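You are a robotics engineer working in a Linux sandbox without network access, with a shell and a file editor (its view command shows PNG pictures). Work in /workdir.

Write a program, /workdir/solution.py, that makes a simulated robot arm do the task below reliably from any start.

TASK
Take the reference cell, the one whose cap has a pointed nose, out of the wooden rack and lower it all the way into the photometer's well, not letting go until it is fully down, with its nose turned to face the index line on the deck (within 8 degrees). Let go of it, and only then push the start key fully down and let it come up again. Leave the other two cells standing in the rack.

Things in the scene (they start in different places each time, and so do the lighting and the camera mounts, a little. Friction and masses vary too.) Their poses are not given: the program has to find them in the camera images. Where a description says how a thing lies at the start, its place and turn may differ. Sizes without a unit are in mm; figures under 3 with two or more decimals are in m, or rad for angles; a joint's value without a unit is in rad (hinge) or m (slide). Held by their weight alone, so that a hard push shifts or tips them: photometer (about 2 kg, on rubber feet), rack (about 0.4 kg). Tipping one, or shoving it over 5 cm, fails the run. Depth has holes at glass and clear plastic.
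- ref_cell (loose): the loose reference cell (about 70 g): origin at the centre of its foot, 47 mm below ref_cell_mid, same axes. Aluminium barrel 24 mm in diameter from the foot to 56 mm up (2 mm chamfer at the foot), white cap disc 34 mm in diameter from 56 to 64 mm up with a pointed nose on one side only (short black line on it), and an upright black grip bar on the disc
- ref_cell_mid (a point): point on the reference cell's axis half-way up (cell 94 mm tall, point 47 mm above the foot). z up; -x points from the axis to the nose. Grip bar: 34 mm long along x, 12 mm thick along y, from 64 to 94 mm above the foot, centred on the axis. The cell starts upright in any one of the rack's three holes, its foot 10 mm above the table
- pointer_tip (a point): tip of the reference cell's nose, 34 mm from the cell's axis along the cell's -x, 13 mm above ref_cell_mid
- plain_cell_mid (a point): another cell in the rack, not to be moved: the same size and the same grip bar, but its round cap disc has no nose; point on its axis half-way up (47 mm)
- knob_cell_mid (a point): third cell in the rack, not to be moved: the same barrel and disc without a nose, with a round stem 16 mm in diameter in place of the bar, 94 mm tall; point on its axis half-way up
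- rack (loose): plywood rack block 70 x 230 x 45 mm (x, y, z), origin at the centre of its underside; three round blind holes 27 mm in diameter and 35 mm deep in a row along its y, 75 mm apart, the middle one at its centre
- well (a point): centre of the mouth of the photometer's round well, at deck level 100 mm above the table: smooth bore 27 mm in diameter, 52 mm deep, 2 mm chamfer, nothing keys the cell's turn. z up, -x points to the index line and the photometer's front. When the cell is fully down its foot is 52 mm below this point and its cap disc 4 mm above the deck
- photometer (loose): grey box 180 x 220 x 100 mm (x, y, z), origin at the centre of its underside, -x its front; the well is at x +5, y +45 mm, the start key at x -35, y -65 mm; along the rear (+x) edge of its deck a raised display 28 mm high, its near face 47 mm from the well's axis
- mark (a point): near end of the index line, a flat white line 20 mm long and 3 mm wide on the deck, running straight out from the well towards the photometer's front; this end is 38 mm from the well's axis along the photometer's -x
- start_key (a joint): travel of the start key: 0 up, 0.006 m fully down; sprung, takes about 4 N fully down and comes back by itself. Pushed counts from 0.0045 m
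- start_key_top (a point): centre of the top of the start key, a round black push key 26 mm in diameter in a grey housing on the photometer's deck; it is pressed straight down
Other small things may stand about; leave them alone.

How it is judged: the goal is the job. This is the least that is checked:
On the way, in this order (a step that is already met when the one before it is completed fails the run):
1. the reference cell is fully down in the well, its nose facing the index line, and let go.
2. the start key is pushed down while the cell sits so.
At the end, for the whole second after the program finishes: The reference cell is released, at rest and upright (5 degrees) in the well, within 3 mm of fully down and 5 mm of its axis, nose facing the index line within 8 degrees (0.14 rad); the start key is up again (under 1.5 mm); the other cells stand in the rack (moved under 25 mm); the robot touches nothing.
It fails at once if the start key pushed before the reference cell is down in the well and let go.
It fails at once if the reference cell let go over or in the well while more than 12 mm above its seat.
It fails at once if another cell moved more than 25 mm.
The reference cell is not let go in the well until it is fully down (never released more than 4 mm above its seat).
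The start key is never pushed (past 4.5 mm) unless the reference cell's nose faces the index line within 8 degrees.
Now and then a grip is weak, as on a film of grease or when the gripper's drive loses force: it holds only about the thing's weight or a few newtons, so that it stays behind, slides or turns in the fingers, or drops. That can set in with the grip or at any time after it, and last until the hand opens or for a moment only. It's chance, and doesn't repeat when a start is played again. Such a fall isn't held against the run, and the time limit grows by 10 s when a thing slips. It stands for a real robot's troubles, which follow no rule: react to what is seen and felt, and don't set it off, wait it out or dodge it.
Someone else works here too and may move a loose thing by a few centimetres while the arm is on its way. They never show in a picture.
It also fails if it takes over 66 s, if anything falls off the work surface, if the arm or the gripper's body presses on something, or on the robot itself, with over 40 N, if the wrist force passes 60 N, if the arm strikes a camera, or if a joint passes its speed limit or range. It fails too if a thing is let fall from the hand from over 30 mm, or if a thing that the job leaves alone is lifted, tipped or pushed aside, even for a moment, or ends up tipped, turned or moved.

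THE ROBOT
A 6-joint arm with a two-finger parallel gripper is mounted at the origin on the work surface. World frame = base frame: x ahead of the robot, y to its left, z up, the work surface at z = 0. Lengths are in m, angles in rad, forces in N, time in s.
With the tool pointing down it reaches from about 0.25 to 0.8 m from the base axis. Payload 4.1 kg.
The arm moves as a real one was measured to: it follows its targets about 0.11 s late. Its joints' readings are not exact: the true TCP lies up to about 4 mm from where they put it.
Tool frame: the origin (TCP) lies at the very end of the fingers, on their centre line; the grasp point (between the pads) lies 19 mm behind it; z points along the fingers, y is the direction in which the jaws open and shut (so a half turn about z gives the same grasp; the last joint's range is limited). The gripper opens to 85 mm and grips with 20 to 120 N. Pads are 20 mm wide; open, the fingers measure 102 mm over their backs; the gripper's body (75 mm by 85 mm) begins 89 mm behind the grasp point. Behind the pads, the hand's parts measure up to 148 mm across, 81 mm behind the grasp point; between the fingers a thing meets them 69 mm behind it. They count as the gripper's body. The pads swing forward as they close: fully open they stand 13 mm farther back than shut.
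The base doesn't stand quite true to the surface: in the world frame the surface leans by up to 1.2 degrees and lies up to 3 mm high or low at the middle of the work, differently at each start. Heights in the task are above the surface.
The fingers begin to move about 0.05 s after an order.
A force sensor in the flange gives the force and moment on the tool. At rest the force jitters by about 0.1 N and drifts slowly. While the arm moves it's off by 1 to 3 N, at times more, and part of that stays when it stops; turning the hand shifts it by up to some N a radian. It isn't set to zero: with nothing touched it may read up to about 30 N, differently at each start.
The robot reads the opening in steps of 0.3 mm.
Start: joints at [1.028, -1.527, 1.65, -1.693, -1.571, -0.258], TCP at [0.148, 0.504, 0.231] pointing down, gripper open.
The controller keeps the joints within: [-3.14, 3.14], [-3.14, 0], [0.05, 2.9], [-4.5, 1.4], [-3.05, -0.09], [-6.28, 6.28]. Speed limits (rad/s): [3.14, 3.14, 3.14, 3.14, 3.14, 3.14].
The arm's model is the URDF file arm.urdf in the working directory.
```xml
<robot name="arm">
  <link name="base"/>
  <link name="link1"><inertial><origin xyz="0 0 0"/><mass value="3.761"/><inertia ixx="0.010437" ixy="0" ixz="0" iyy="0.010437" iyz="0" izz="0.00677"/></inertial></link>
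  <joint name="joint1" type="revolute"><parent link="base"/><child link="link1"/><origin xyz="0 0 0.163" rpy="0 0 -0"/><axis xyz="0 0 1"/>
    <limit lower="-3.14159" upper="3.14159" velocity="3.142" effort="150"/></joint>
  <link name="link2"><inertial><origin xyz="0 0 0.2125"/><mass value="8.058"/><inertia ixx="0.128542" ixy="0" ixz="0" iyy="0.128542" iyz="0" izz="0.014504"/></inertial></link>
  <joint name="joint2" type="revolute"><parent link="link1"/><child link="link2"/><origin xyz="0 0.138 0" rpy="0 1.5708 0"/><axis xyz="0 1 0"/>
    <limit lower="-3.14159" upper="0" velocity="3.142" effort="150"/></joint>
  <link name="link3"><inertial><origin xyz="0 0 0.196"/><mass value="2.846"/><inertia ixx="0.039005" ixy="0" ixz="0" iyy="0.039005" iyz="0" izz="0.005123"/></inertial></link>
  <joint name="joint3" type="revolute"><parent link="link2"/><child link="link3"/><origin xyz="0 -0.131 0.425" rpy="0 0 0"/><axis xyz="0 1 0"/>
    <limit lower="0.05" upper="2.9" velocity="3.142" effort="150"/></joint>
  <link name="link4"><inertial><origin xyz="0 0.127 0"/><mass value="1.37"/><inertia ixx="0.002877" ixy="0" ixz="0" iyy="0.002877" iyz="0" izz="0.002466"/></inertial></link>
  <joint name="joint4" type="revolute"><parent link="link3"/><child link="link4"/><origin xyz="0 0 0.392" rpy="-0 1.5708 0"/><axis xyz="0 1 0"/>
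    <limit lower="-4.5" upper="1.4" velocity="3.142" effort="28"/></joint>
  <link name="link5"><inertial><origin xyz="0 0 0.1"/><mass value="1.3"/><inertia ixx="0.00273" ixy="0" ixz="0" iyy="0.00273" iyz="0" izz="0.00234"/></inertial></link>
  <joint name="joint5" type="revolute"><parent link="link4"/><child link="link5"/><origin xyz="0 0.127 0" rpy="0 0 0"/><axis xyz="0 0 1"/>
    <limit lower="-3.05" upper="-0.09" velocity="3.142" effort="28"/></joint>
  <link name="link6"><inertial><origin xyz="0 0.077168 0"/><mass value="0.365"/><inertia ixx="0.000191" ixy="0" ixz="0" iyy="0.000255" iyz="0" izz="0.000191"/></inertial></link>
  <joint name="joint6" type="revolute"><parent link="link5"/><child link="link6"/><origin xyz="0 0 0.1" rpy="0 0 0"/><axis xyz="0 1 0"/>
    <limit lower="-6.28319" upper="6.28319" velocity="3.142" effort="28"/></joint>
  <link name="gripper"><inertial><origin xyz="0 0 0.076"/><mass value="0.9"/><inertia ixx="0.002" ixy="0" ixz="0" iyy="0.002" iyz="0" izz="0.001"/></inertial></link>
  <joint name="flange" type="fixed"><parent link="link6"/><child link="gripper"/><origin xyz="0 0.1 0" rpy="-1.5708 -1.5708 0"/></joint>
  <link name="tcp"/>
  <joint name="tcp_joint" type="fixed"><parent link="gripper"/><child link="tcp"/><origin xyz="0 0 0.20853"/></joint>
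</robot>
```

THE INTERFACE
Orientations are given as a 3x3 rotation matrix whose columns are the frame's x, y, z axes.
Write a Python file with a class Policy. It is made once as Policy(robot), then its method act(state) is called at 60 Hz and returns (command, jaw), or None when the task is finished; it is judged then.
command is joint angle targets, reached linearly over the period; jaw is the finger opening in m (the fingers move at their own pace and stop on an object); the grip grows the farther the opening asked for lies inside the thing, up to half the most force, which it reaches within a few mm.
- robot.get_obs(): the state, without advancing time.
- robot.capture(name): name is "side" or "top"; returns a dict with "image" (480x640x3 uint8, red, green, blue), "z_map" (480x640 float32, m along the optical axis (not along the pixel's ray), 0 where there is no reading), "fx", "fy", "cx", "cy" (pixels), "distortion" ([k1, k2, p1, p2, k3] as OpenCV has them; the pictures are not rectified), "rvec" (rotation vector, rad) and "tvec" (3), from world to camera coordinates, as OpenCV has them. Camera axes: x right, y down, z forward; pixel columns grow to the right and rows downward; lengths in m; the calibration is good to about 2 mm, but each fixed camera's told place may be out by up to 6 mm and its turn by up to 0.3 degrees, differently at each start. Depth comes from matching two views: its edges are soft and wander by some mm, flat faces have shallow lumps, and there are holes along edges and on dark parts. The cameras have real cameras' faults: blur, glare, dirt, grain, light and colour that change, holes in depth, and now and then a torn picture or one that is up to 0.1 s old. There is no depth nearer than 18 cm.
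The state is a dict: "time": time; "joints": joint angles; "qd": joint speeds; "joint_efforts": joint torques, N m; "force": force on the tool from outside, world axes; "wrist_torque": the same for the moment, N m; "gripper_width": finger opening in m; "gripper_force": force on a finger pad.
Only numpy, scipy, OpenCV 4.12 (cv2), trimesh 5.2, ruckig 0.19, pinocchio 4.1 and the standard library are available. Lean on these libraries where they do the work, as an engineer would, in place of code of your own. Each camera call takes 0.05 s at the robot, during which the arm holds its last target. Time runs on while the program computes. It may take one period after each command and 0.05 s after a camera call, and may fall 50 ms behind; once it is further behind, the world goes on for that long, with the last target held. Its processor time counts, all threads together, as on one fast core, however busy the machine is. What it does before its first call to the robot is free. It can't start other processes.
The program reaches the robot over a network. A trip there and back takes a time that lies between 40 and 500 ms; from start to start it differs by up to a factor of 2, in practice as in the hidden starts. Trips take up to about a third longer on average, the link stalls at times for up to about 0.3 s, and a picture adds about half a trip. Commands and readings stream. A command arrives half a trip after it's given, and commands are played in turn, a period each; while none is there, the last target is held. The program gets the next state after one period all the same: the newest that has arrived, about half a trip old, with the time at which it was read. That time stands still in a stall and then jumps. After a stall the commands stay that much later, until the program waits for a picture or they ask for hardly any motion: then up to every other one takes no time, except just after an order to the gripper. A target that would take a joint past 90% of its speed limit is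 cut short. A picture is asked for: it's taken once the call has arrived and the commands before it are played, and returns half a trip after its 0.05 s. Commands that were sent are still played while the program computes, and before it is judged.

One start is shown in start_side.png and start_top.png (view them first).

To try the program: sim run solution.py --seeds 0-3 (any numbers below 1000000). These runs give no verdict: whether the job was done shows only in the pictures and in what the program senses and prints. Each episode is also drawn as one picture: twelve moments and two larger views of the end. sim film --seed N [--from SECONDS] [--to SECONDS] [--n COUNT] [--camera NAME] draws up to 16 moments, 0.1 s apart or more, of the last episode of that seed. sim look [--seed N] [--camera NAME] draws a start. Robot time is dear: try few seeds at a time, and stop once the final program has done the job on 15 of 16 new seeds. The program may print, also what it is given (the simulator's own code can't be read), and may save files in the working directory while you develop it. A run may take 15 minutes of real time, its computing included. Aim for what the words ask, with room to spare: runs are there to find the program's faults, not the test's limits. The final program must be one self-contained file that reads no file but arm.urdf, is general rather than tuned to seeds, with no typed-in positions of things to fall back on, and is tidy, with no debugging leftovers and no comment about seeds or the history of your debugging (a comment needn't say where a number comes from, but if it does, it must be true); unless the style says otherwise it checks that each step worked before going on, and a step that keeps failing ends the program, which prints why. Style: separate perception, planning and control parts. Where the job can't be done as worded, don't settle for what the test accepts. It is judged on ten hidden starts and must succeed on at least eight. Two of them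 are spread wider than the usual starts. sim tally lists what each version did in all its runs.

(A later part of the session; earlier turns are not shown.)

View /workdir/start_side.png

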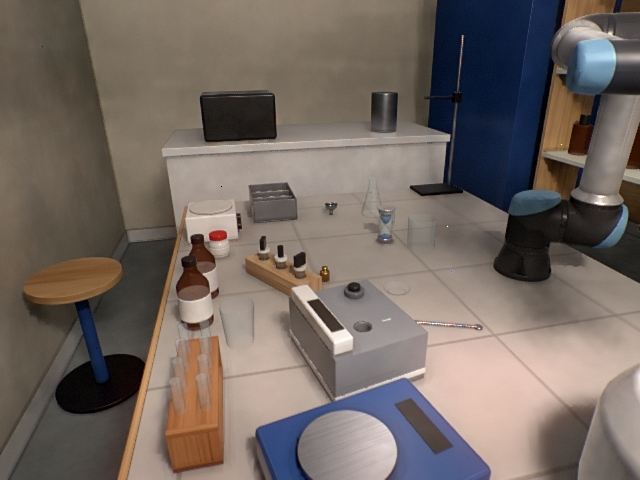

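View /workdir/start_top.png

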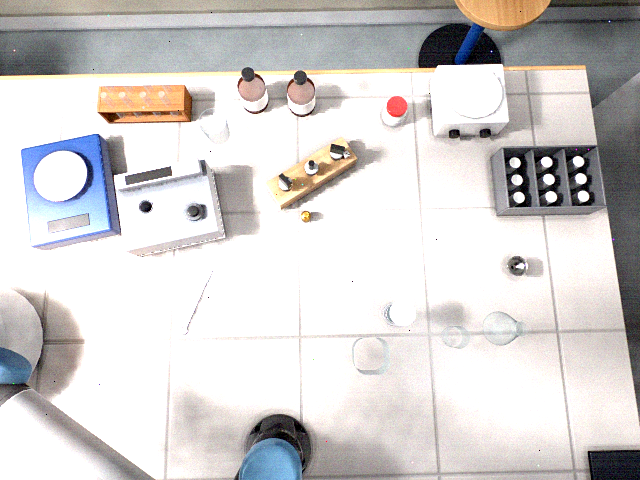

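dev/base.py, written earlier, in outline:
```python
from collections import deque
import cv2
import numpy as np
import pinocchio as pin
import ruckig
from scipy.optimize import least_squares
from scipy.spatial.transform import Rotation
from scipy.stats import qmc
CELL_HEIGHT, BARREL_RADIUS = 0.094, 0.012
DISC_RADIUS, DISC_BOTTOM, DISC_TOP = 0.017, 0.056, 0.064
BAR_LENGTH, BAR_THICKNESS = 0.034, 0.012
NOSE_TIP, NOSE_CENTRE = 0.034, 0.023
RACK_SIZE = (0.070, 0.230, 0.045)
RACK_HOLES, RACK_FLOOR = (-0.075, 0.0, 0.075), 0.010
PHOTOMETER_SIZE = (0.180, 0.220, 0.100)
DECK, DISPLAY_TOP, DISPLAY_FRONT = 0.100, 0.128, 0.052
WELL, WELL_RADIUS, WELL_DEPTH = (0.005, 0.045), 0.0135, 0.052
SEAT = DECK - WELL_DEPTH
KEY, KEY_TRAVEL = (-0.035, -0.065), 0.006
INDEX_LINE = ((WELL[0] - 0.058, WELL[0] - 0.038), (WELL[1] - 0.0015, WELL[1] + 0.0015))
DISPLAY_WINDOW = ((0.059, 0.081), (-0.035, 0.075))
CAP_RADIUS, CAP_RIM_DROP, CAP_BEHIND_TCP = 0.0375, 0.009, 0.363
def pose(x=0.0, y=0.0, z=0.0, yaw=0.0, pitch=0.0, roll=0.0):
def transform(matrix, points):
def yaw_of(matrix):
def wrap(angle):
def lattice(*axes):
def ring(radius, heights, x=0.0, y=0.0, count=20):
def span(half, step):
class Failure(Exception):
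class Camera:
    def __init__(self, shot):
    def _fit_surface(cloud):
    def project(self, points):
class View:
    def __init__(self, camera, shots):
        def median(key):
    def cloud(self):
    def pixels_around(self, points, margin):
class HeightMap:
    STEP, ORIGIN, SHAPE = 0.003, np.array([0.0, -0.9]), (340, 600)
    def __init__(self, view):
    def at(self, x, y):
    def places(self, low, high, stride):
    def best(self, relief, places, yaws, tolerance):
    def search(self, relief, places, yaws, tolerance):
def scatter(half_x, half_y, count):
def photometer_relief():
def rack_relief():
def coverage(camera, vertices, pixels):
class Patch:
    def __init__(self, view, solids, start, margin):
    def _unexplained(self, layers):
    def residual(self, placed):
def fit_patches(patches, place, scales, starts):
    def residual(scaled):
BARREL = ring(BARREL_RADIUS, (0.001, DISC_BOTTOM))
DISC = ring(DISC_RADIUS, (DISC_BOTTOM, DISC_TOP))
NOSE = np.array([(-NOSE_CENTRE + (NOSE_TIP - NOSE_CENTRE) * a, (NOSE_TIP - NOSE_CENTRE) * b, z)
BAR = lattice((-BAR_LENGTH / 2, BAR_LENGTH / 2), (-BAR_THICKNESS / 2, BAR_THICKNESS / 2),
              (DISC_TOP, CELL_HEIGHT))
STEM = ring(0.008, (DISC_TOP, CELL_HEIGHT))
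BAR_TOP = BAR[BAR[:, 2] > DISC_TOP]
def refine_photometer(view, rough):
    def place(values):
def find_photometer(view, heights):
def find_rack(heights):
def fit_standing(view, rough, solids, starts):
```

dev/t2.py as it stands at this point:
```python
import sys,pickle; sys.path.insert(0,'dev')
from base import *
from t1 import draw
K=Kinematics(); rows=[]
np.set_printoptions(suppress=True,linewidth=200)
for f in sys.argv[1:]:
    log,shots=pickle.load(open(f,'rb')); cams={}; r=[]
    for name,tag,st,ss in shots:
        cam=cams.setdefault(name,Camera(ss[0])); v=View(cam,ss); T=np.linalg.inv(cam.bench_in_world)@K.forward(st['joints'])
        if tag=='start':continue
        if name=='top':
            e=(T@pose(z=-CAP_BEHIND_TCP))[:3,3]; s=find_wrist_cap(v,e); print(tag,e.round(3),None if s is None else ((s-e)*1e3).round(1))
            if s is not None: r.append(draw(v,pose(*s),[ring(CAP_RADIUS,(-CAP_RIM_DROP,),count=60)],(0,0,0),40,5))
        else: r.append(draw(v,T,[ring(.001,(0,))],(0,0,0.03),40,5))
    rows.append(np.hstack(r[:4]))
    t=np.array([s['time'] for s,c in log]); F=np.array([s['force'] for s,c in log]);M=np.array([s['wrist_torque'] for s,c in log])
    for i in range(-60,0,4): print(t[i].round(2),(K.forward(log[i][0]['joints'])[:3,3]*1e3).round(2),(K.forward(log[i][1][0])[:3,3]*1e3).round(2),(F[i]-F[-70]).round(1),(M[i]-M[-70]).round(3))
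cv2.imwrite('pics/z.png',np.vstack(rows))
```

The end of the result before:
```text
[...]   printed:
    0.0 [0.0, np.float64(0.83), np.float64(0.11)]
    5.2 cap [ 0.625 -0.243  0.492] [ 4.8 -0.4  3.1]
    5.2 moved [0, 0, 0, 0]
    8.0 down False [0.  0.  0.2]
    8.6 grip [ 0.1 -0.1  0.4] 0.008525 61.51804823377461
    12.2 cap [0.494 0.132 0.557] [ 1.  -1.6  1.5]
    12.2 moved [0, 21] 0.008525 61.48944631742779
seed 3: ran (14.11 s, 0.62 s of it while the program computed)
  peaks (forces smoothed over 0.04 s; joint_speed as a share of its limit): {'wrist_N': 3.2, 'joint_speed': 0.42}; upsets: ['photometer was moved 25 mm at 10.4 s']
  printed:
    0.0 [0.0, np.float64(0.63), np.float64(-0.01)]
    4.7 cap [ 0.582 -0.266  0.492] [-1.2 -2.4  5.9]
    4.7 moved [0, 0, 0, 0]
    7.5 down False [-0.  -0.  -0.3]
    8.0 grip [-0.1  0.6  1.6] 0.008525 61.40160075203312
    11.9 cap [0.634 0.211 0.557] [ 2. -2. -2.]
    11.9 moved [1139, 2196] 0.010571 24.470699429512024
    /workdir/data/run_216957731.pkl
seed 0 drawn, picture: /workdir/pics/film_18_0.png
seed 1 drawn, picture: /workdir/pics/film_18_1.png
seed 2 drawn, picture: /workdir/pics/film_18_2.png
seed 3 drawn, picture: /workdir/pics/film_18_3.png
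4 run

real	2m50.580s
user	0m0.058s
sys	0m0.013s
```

```bash
cd /workdir; cat > dev/lg.py <<'E'
import sys,pickle; sys.path.insert(0,'dev')
from base import *
K=Kinematics();np.set_printoptions(suppress=True,linewidth=200)
log,shots=pickle.load(open(sys.argv[1],'rb'))[:2]; t0,t1,n=map(float,sys.argv[2:5])
L=[l for l in log if t0<=l[0]['time']<=t1]; F0=np.mean([l[0]['force'] for l in L[:5]],0); M0=np.mean([l[0]['wrist_torque'] for l in L[:5]],0)
for s,c in L[::int(n)]: print(round(s['time'],2),(K.forward(s['joints'])[:3,3]*1e3).round(2),(K.forward(c[0])[:3,3]*1e3).round(2),(s['force']-F0).round(1),(s['wrist_torque']-M0).round(2),round(s['gripper_width']*1e3,1),round(s['gripper_force'],1))
E
echo S1; python dev/lg.py data/run_216970055.pkl 13.7 18 8; echo S0; python dev/lg.py data/run_217015146.pkl 23.7 25.8 5; echo; python dev/lg.py data/run_217015146.pkl 29 33 6; echo S3;  python dev/lg.py data/run_216957731.pkl 7.4 12 8; python dev/t2.py data/run_216970055.pkl data/run_216957731.pkl >/dev/null
```

View /workdir/pics/z.png

View /workdir/pics/film_18_0.png

```text
S1
13.71 [532.97 251.58 173.74] [533.02 251.59 173.47] [-0.  -0.1 -0.1] [-0.    0.01  0.  ] 8.5 61.3
13.84 [532.99 251.58 173.59] [533.02 251.59 172.54] [-0.  -0.  -0.3] [ 0.    0.01 -0.01] 8.5 61.3
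13.97 [532.98 251.58 172.82] [533.02 251.59 171.6 ] [-0.4  0.1 -0.3] [0. 0. 0.] 8.5 61.3
14.11 [532.97 251.58 171.84] [533.02 251.59 170.67] [-0.1 -0.2  0.1] [ 0.01 -0.   -0.  ] 8.5 61.3
14.24 [532.97 251.58 170.9 ] [533.02 251.59 169.74] [-0.1  0.2  0.1] [-0.01 -0.   -0.  ] 8.5 61.3
14.37 [532.98 251.58 170.03] [533.02 251.59 168.8 ] [-0.4 -0.1 -0.2] [ 0.    0.01 -0.01] 8.5 61.3
14.5 [532.97 251.58 169.11] [533.02 251.59 167.87] [-0.5  0.3 -0.6] [-0.    0.01 -0.  ] 8.5 61.3
14.64 [532.97 251.58 168.16] [533.02 251.59 166.94] [-0.3  0.2  0. ] [ 0.01  0.01 -0.  ] 8.5 61.3
14.78 [533.07 251.6  167.39] [533.02 251.59 166.05] [-0.2 -0.2  3.5] [-0.    0.15 -0.  ] 8.5 61.7
14.91 [533.31 251.62 166.98] [532.93 251.55 166.15] [-1.2 -0.8  9.5] [-0.18  0.46  0.01] 8.5 62.3
15.04 [533.33 251.6  166.9 ] [532.73 251.47 166.62] [-1.1 -0.8  9.7] [-0.21  0.49  0.02] 8.5 62.3
15.18 [533.11 251.51 167.09] [532.6  251.41 167.01] [-0.6 -0.7  6.6] [-0.14  0.22 -0.  ] 8.5 62.0
15.31 [532.89 251.45 167.31] [532.59 251.4  166.79] [ 0.1 -0.2  3.9] [-0.02 -0.03  0.  ] 8.5 61.7
15.44 [532.86 251.42 167.28] [532.59 251.4  166.33] [ 0.3 -0.4  5.1] [-0.02 -0.07 -0.01] 8.5 61.8
15.53 [532.93 251.45 167.14] [532.59 251.4  166.34] [-0.  -0.4  6.7] [-0.03  0.04  0.  ] 8.5 61.9
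15.71 [532.99 251.44 167.02] [532.58 251.39 166.73] [-0.5 -0.5  7.8] [-0.1   0.12  0.01] 8.5 62.1
15.84 [532.91 251.43 167.16] [532.57 251.39 166.88] [-0.1 -0.6  5.4] [-0.07  0.   -0.01] 8.5 62.0
15.97 [532.85 251.43 167.29] [532.57 251.39 166.56] [-0.1 -0.1  4.3] [ 0.01 -0.07 -0.01] 8.5 61.8
16.1 [532.89 251.43 167.2 ] [532.57 251.39 166.3 ] [-0.  -0.4  5.9] [-0.   -0.02 -0.  ] 8.5 61.9
16.24 [532.96 251.44 167.04] [532.57 251.39 166.52] [-0.5 -0.5  7.9] [-0.05  0.09 -0.  ] 8.5 62.1
16.38 [532.94 251.43 167.1 ] [532.57 251.39 166.83] [-0.3 -0.6  6.9] [-0.05  0.06 -0.  ] 8.5 62.0
16.51 [532.86 251.42 167.24] [532.57 251.39 166.72] [-0.2 -0.6  4.6] [-0.03 -0.04 -0.02] 8.5 61.8
16.64 [532.87 251.43 167.23] [532.57 251.39 166.41] [ 0.2 -0.3  5.2] [ 0.01 -0.05 -0.  ] 8.5 61.9
16.77 [532.92 251.44 167.1 ] [532.57 251.39 166.44] [-0.2 -0.7  6.9] [-0.04  0.05 -0.  ] 8.5 62.0
16.91 [532.94 251.44 167.08] [532.57 251.39 166.71] [-0.4 -0.6  6.9] [-0.04  0.08 -0.01] 8.5 62.0
17.04 [532.89 251.43 167.18] [532.57 251.39 166.77] [-0.4 -0.7  5.3] [-0.04 -0.01 -0.01] 8.5 61.9
17.18 [532.86 251.42 167.23] [532.57 251.39 166.54] [-0.1 -0.4  4.7] [-0.02 -0.05 -0.01] 8.5 61.9
17.31 [532.9  251.43 167.15] [532.57 251.39 166.41] [-0.2 -0.4  6.1] [-0.04  0.01  0.01] 8.5 61.9
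17.44 [532.94 251.43 167.08] [532.57 251.39 166.58] [-0.3 -0.6  7.2] [-0.04  0.07 -0.01] 8.5 62.0
17.57 [532.92 251.43 167.13] [532.57 251.39 166.76] [-0.3 -0.5  6.4] [-0.05  0.03 -0.  ] 8.5 62.0
17.7 [532.87 251.42 167.21] [532.57 251.39 166.63] [-0.  -0.3  5. ] [-0.03 -0.02 -0.  ] 8.5 61.9
17.84 [532.88 251.42 167.18] [532.57 251.39 166.44] [-0.2 -0.2  5.6] [-0.03 -0.01 -0.01] 8.5 61.9
S0
23.7 [532.79  94.47 127.75] [532.82  94.44 126.97] [ 0.1 -0.1  0.2] [-0.    0.   -0.01] 8.5 61.1
23.78 [532.78  94.45 127.42] [532.82  94.44 126.47] [0.4 0.1 0.1] [ 0.01 -0.01 -0.  ] 8.5 61.1
23.86 [532.77  94.45 127.01] [532.82  94.44 125.97] [ 0.2 -0.  -0.2] [-0.01  0.   -0.  ] 8.5 61.1
23.95 [532.76  94.45 126.53] [532.82  94.44 125.47] [ 0.5  0.  -0.2] [0.01 0.   0.01] 8.5 61.1
24.03 [532.77  94.45 126.13] [532.82  94.44 124.97] [ 0.1 -0.1 -0.3] [0.   0.   0.01] 8.5 61.1
24.06 [532.77  94.45 125.99] [532.82  94.44 124.47] [ 0.2  0.  -0.5] [ 0.01 -0.    0.  ] 8.5 61.1
24.06 [532.77  94.45 125.99] [532.82  94.44 123.97] [ 0.2  0.  -0.5] [ 0.01 -0.    0.  ] 8.5 61.1
24.06 [532.77  94.45 125.99] [532.82  94.44 123.47] [ 0.2  0.  -0.5] [ 0.01 -0.    0.  ] 8.5 61.1
24.37 [532.76  94.45 124.9 ] [532.82  94.44 122.97] [0.3 0.2 0.1] [ 0.   -0.01  0.01] 8.5 61.1
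24.45 [532.78  94.45 124.72] [532.82  94.44 122.47] [ 0.3 -0.2  0.1] [-0.   -0.    0.01] 8.5 61.1
24.53 [532.77  94.45 124.3 ] [532.82  94.44 121.97] [ 0.1 -0.1  0.3] [0.01 0.01 0.  ] 8.5 61.1
24.62 [532.76  94.45 123.81] [532.82  94.44 121.47] [0.3 0.5 0.2] [ 0.01 -0.   -0.  ] 8.5 61.1
24.7 [532.76  94.44 123.31] [532.82  94.44 120.97] [-0.1  0.3  0. ] [ 0.02  0.   -0.  ] 8.5 61.1
24.77 [532.77  94.44 122.86] [532.82  94.44 120.47] [-0.2  0.3  0.3] [0.01 0.01 0.  ] 8.5 61.1
24.87 [532.77  94.45 122.31] [532.82  94.44 119.97] [-0.   0.1  0.1] [ 0.02  0.01 -0.  ] 8.5 61.1
24.94 [532.82  94.43 121.93] [532.81  94.44 119.49] [-0.6  0.   4.3] [-0.02  0.27  0.01] 8.5 61.5
25.03 [533.02  94.39 121.8 ] [532.66  94.43 119.43] [-2.4 -0.2 10.9] [-0.04  0.97  0.02] 8.5 62.3
25.12 [533.19  94.37 121.7 ] [532.41  94.42 119.68] [-4.2 -0.7 16.7] [-0.05  1.51  0.03] 8.5 62.8
25.2 [533.35  94.35 121.6 ] [532.16  94.41 119.93] [-5.7 -0.6 22.5] [-0.05  2.11  0.04] 8.5 63.4
25.28 [533.54  94.33 121.5 ] [531.96  94.41 120.13] [-7.  -0.9 28.2] [-0.04  2.59  0.04] 8.5 64.0
25.37 [533.59  94.32 121.46] [531.96  94.41 120.13] [-7.7 -0.6 30.2] [-0.03  2.81  0.04] 8.5 64.2
25.44 [533.43  94.34 121.49] [531.96  94.41 120.13] [-6.4 -0.3 27.4] [0.04 2.37 0.03] 8.5 64.1
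25.53 [533.17  94.35 121.55] [531.96  94.41 120.13] [-4.6 -0.3 23.6] [0.07 1.67 0.04] 8.5 63.6
25.62 [532.94  94.35 121.6 ] [531.96  94.41 120.13] [-2.6 -0.4 20. ] [0.08 1.06 0.03] 8.5 63.3
25.69 [532.87  94.35 121.61] [531.96  94.41 120.13] [-2.3 -0.2 19.8] [0.08 0.88 0.03] 8.5 63.3

29.0 [463.17   2.72 134.99] [463.29   2.7  134.21] [ 0.4 -0.1 -0.1] [ 0.   -0.   -0.01] 0.0 0.0
29.1 [463.24   2.71 134.29] [463.29   2.7  134.21] [-0.2 -0.1  0.1] [-0.01 -0.   -0.  ] 0.0 0.0
29.19 [463.28   2.7  134.21] [463.29   2.7  134.21] [-0.3 -0.3  0.1] [-0.  0. -0.] 0.0 0.0
29.3 [463.29   2.7  134.21] [463.29   2.7  133.81] [ 0.  -0.  -0.2] [-0.  0.  0.] 0.0 0.0
29.4 [463.31   2.7  134.15] [463.29   2.7  133.21] [-0.1 -0.2  0.2] [-0. -0. -0.] 0.0 0.0
29.5 [463.3    2.7  133.71] [463.29   2.7  132.61] [-0.2  0.3  0.2] [ 0. -0. -0.] 0.0 0.0
29.6 [463.29   2.7  133.12] [463.29   2.7  132.01] [-0.3  0.  -0.2] [ 0.01  0.01 -0.01] 0.0 0.0
29.7 [463.29   2.71 132.53] [463.29   2.7  131.41] [ 0.1 -0.  -0.5] [ 0.   -0.01  0.01] 0.0 0.0
29.8 [463.29   2.7  131.92] [463.29   2.7  130.81] [-0.3  0.2  0.1] [ 0.01 -0.   -0.  ] 0.0 0.0
29.9 [463.29   2.7  131.33] [463.29   2.7  130.21] [-0.1  0.4 -0.3] [ 0.02 -0.01 -0.  ] 0.0 0.0
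30.0 [463.29   2.7  130.73] [463.29   2.7  129.61] [-0.2  0.2 -0.2] [ 0.02 -0.   -0.01] 0.0 0.0
30.1 [463.29   2.7  130.13] [463.29   2.7  129.01] [-0.1 -0.1  0.4] [-0. -0. -0.] 0.0 0.0
30.15 [463.29   2.7  129.83] [463.29   2.7  128.41] [-0.3 -0.1  0.3] [-0. -0.  0.] 0.0 0.0
30.15 [463.29   2.7  129.83] [463.29   2.7  127.81] [-0.3 -0.1  0.3] [-0. -0.  0.] 0.0 0.0
30.39 [463.28   2.7  128.92] [463.29   2.7  127.21] [ 0. -0.  0.] [ 0.01 -0.01 -0.01] 0.0 0.0
30.49 [463.31   2.7  128.7 ] [463.29   2.7  126.61] [0.1 0.3 0.4] [ 0.01 -0.01  0.01] 0.0 0.0
30.6 [463.3    2.7  128.12] [463.29   2.7  126.01] [ 0.1 -0.2  0.3] [ 0.01 -0.    0.  ] 0.0 0.0
30.69 [463.29   2.7  127.58] [463.29   2.7  125.41] [-0.1 -0.   0.2] [ 0. -0. -0.] 0.0 0.0
30.8 [463.29   2.7  126.92] [463.29   2.7  124.81] [-0.1  0.1  0.1] [ 0.    0.   -0.01] 0.0 0.0
30.9 [463.3    2.7  126.33] [463.29   2.7  124.21] [-0.1 -0.   0.5] [ 0.    0.   -0.01] 0.0 0.1
30.99 [463.31   2.69 125.82] [463.29   2.7  123.61] [-0.6  0.1  1.7] [0.03 0.16 0.  ] -0.0 0.6
31.1 [463.31   2.69 125.19] [463.29   2.7  123.01] [-0.9  0.1  2.1] [0.05 0.2  0.  ] -0.0 0.8
31.19 [463.31   2.7  124.65] [463.29   2.7  122.41] [-0.7  0.2  1.9] [ 0.06  0.24 -0.  ] -0.0 0.9
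31.3 [463.32   2.7  124.02] [463.29   2.7  121.81] [-0.9  0.4  2.2] [0.08 0.28 0.  ] -0.0 1.0
31.4 [463.32   2.7  123.43] [463.29   2.7  121.21] [-1.   0.3  2.5] [0.1  0.29 0.  ] -0.0 1.2
31.5 [463.32   2.71 122.84] [463.29   2.7  120.61] [-1.2  0.5  2.8] [0.11 0.34 0.01] -0.0 1.3
31.6 [463.33   2.71 122.26] [463.29   2.7  120.01] [-1.3  0.2  3. ] [ 0.14  0.39 -0.01] -0.0 1.4
31.7 [463.33   2.71 121.66] [463.29   2.7  119.41] [-1.3  0.6  3.3] [ 0.15  0.43 -0.  ] -0.0 1.6
31.79 [463.33   2.71 121.13] [463.29   2.7  118.82] [-1.6  0.7  3.5] [ 0.16  0.45 -0.01] -0.0 1.7
31.82 [463.33   2.71 120.98] [463.29   2.7  118.25] [-1.3  0.6  3.8] [ 0.16  0.48 -0.01] -0.0 1.7
32.0 [463.38   2.7  120.04] [463.29   2.7  117.74] [-4.3  1.2 10.9] [0.4  1.38 0.  ] 0.0 5.4
32.1 [463.46   2.68 119.8 ] [463.29   2.7  118.01] [-7.9  1.9 18.6] [0.65 2.49 0.03] 0.0 9.3
32.2 [463.55   2.65 119.58] [463.29   2.7  118.31] [-11.3   2.5  26.4] [0.89 3.55 0.06] 0.0 13.1
32.3 [463.61   2.64 119.38] [463.29   2.7  118.56] [-14.2   3.   33.2] [1.11 4.51 0.06] 0.0 16.5
32.4 [463.61   2.64 119.44] [463.29   2.7  118.56] [-14.    3.2  31.2] [1.05 4.34 0.05] 0.0 15.5
32.5 [463.57   2.65 119.55] [463.29   2.7  118.56] [-12.4   3.   27.4] [0.94 3.83 0.06] 0.0 13.6
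32.6 [463.54   2.66 119.65] [463.29   2.7  118.56] [-11.    2.3  24.3] [0.84 3.37 0.05] 0.0 12.0
32.7 [463.53   2.66 119.66] [463.3    2.67 121.1 ] [-10.6   2.2  23.8] [0.82 3.31 0.04] 0.0 11.8
32.8 [463.44   2.68 119.91] [463.31   2.54 133.6 ] [-7.5  1.5 15.1] [0.58 2.31 0.02] 0.0 7.7
32.9 [463.22   2.66 123.8 ] [463.35   2.29 157.4 ] [ 0.8 -0.2  0.1] [-0.   -0.18 -0.01] -0.0 1.0
33.0 [463.07   2.55 137.83] [463.39   1.98 185.88] [-0.8 -0.3 -1.9] [ 0.02 -0.01  0.  ] 0.0 0.0
S3
7.41 [ 580.84 -263.34   76.4 ] [ 580.93 -263.4    76.09] [ 0.1  0.1 -0.2] [ 0.   -0.01  0.  ] 36.1 0.0
7.54 [ 580.91 -263.39   76.1 ] [ 580.93 -263.4    76.09] [ 0.1 -0.1  0.2] [-0.   -0.01  0.01] 36.1 0.0
7.67 [ 580.92 -263.4    76.09] [ 580.93 -263.4    76.09] [ 0.1 -0.   0.2] [-0.01 -0.01 -0.  ] 36.1 0.0
7.8 [ 580.93 -263.41   76.1 ] [ 580.93 -263.4    76.09] [ 0.1 -0.3 -0. ] [-0.   -0.02 -0.01] 27.6 0.0
7.93 [ 580.9  -263.3    76.08] [ 580.93 -263.4    76.09] [1.  0.3 5.2] [ 0.06 -0.33  0.01] 8.5 61.3
8.07 [ 580.99 -263.38   76.21] [ 580.93 -263.4    76.29] [0.1 0.5 1.5] [0.18 0.02 0.01] 8.5 61.4
8.21 [ 580.81 -263.22   76.12] [ 580.93 -263.4    83.46] [-0.5  0.3 -1.2] [0.23 0.15 0.01] 10.9 23.0
8.33 [ 580.7  -263.2    79.94] [ 580.93 -263.4    94.12] [ 0.1  0.3 -1.8] [0.18 0.17 0.01] 10.9 23.0
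8.47 [ 580.73 -263.24   90.34] [ 580.93 -263.4   104.79] [-0.8  0.6 -1.2] [0.28 0.36 0.02] 10.9 22.9
8.61 [ 580.74 -263.23  100.96] [ 580.92 -263.4   114.78] [-0.7  0.8 -1.9] [0.33 0.42 0.01] 10.9 22.8
8.74 [ 580.87 -263.34  111.35] [ 580.93 -263.4   116.77] [-0.1  0.4 -1. ] [0.01 0.02 0.01] 10.6 24.5
8.87 [ 581.02 -263.45  116.2 ] [ 580.83 -263.42  122.13] [-0.  -0.1 -1.3] [ 0.   -0.   -0.01] 10.6 24.5
9.01 [ 580.66 -263.3   119.57] [ 580.37 -263.5   146.64] [ 0.7 -0.3 -2.7] [-0.01  0.01  0.  ] 10.6 24.5
9.14 [ 580.27 -263.3   137.4 ] [ 579.68 -263.62  183.52] [ 0.8 -0.3 -2.8] [-0. -0. -0.] 10.6 24.5
9.28 [ 580.01 -263.65  170.99] [ 579.16 -263.71  211.48] [-0.6 -0.5 -1.4] [-0.   -0.01  0.  ] 10.6 24.5
9.4 [ 579.68 -263.91  201.31] [ 579.01 -263.74  219.63] [-0.1 -0.3  0.7] [-0.  0. -0.] 10.6 24.5
9.54 [ 579.29 -263.9   217.52] [ 579.1  -262.82  219.75] [ 0.3 -0.2  0. ] [-0.01  0.01  0.  ] 10.6 24.5
9.68 [ 579.1  -263.24  219.56] [ 580.64 -248.79  219.82] [ 0.1 -1.1 -1.1] [-0.1   0.03 -0.  ] 10.6 24.5
9.81 [ 579.97 -254.21  219.55] [ 584.47 -213.66  220.01] [ 0.  -1.9 -0.9] [-0.22  0.03 -0.01] 10.6 24.5
9.94 [ 583.2  -226.09  219.71] [ 590.41 -159.35  220.3 ] [-0.1 -2.9 -0.3] [-0.23  0.03 -0.01] 10.6 24.5
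10.07 [ 588.75 -177.96  220.03] [596.92 -99.72 220.61] [ 1.3  0.1 -1.1] [-0.12  0.01 -0.  ] 10.6 24.5
10.21 [ 595.28 -119.71  220.46] [603.44 -40.07 220.93] [ 0.6 -0.7 -0.6] [-0.01  0.01  0.01] 10.6 24.5
10.34 [601.82 -60.18 220.82] [609.96  19.57 221.24] [-0.1 -1.3 -1.4] [-0.01 -0.    0.01] 10.6 24.5
10.47 [608.32  -0.59 221.09] [616.47  79.22 221.56] [-0.3 -0.9 -1.8] [-0.02 -0.02  0.01] 10.6 24.5
10.61 [614.84  58.98 221.47] [622.88 137.88 221.87] [ 0.1 -2.4 -1.6] [-0.01 -0.01  0.01] 10.6 24.5
10.74 [621.28 118.06 221.82] [627.84 183.23 222.11] [ 0.7  0.6 -2.3] [ 0.07 -0.03  0.02] 10.6 24.5
10.88 [626.53 168.51 222.03] [630.48 207.48 222.24] [ 0.2  0.4 -1.2] [ 0.19 -0.03  0.03] 10.6 24.5
11.01 [629.65 199.9  222.07] [631.05 212.64 222.27] [ 1.1  0.6 -1.1] [ 0.21 -0.02  0.03] 10.6 24.5
11.08 [630.48 208.4  222.14] [631.1  212.65 219.73] [ 0.5  0.6 -1.6] [ 0.17 -0.03  0.02] 10.6 24.5
11.28 [631.  212.6 222. ] [631.36 212.7  205.43] [ 0.  -1.2 -0.7] [-0.03 -0.01  0.03] 10.6 24.5
11.41 [631.31 212.7  217.  ] [631.56 212.73 194.83] [ 0.3 -0.5  0.2] [-0.02 -0.02  0.03] 10.6 24.5
11.54 [631.4  212.71 203.1 ] [631.57 212.74 194.27] [-0.1 -0.7 -0.7] [-0.02 -0.02  0.03] 10.6 24.5
11.68 [631.4  212.71 195.11] [631.57 212.74 194.27] [ 0.1 -1.2 -0.9] [-0.02 -0.02  0.04] 10.6 24.5
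11.8 [631.5  212.73 194.22] [631.57 212.74 194.27] [-0.  -0.8 -0.6] [-0.02 -0.02  0.03] 10.6 24.5
```

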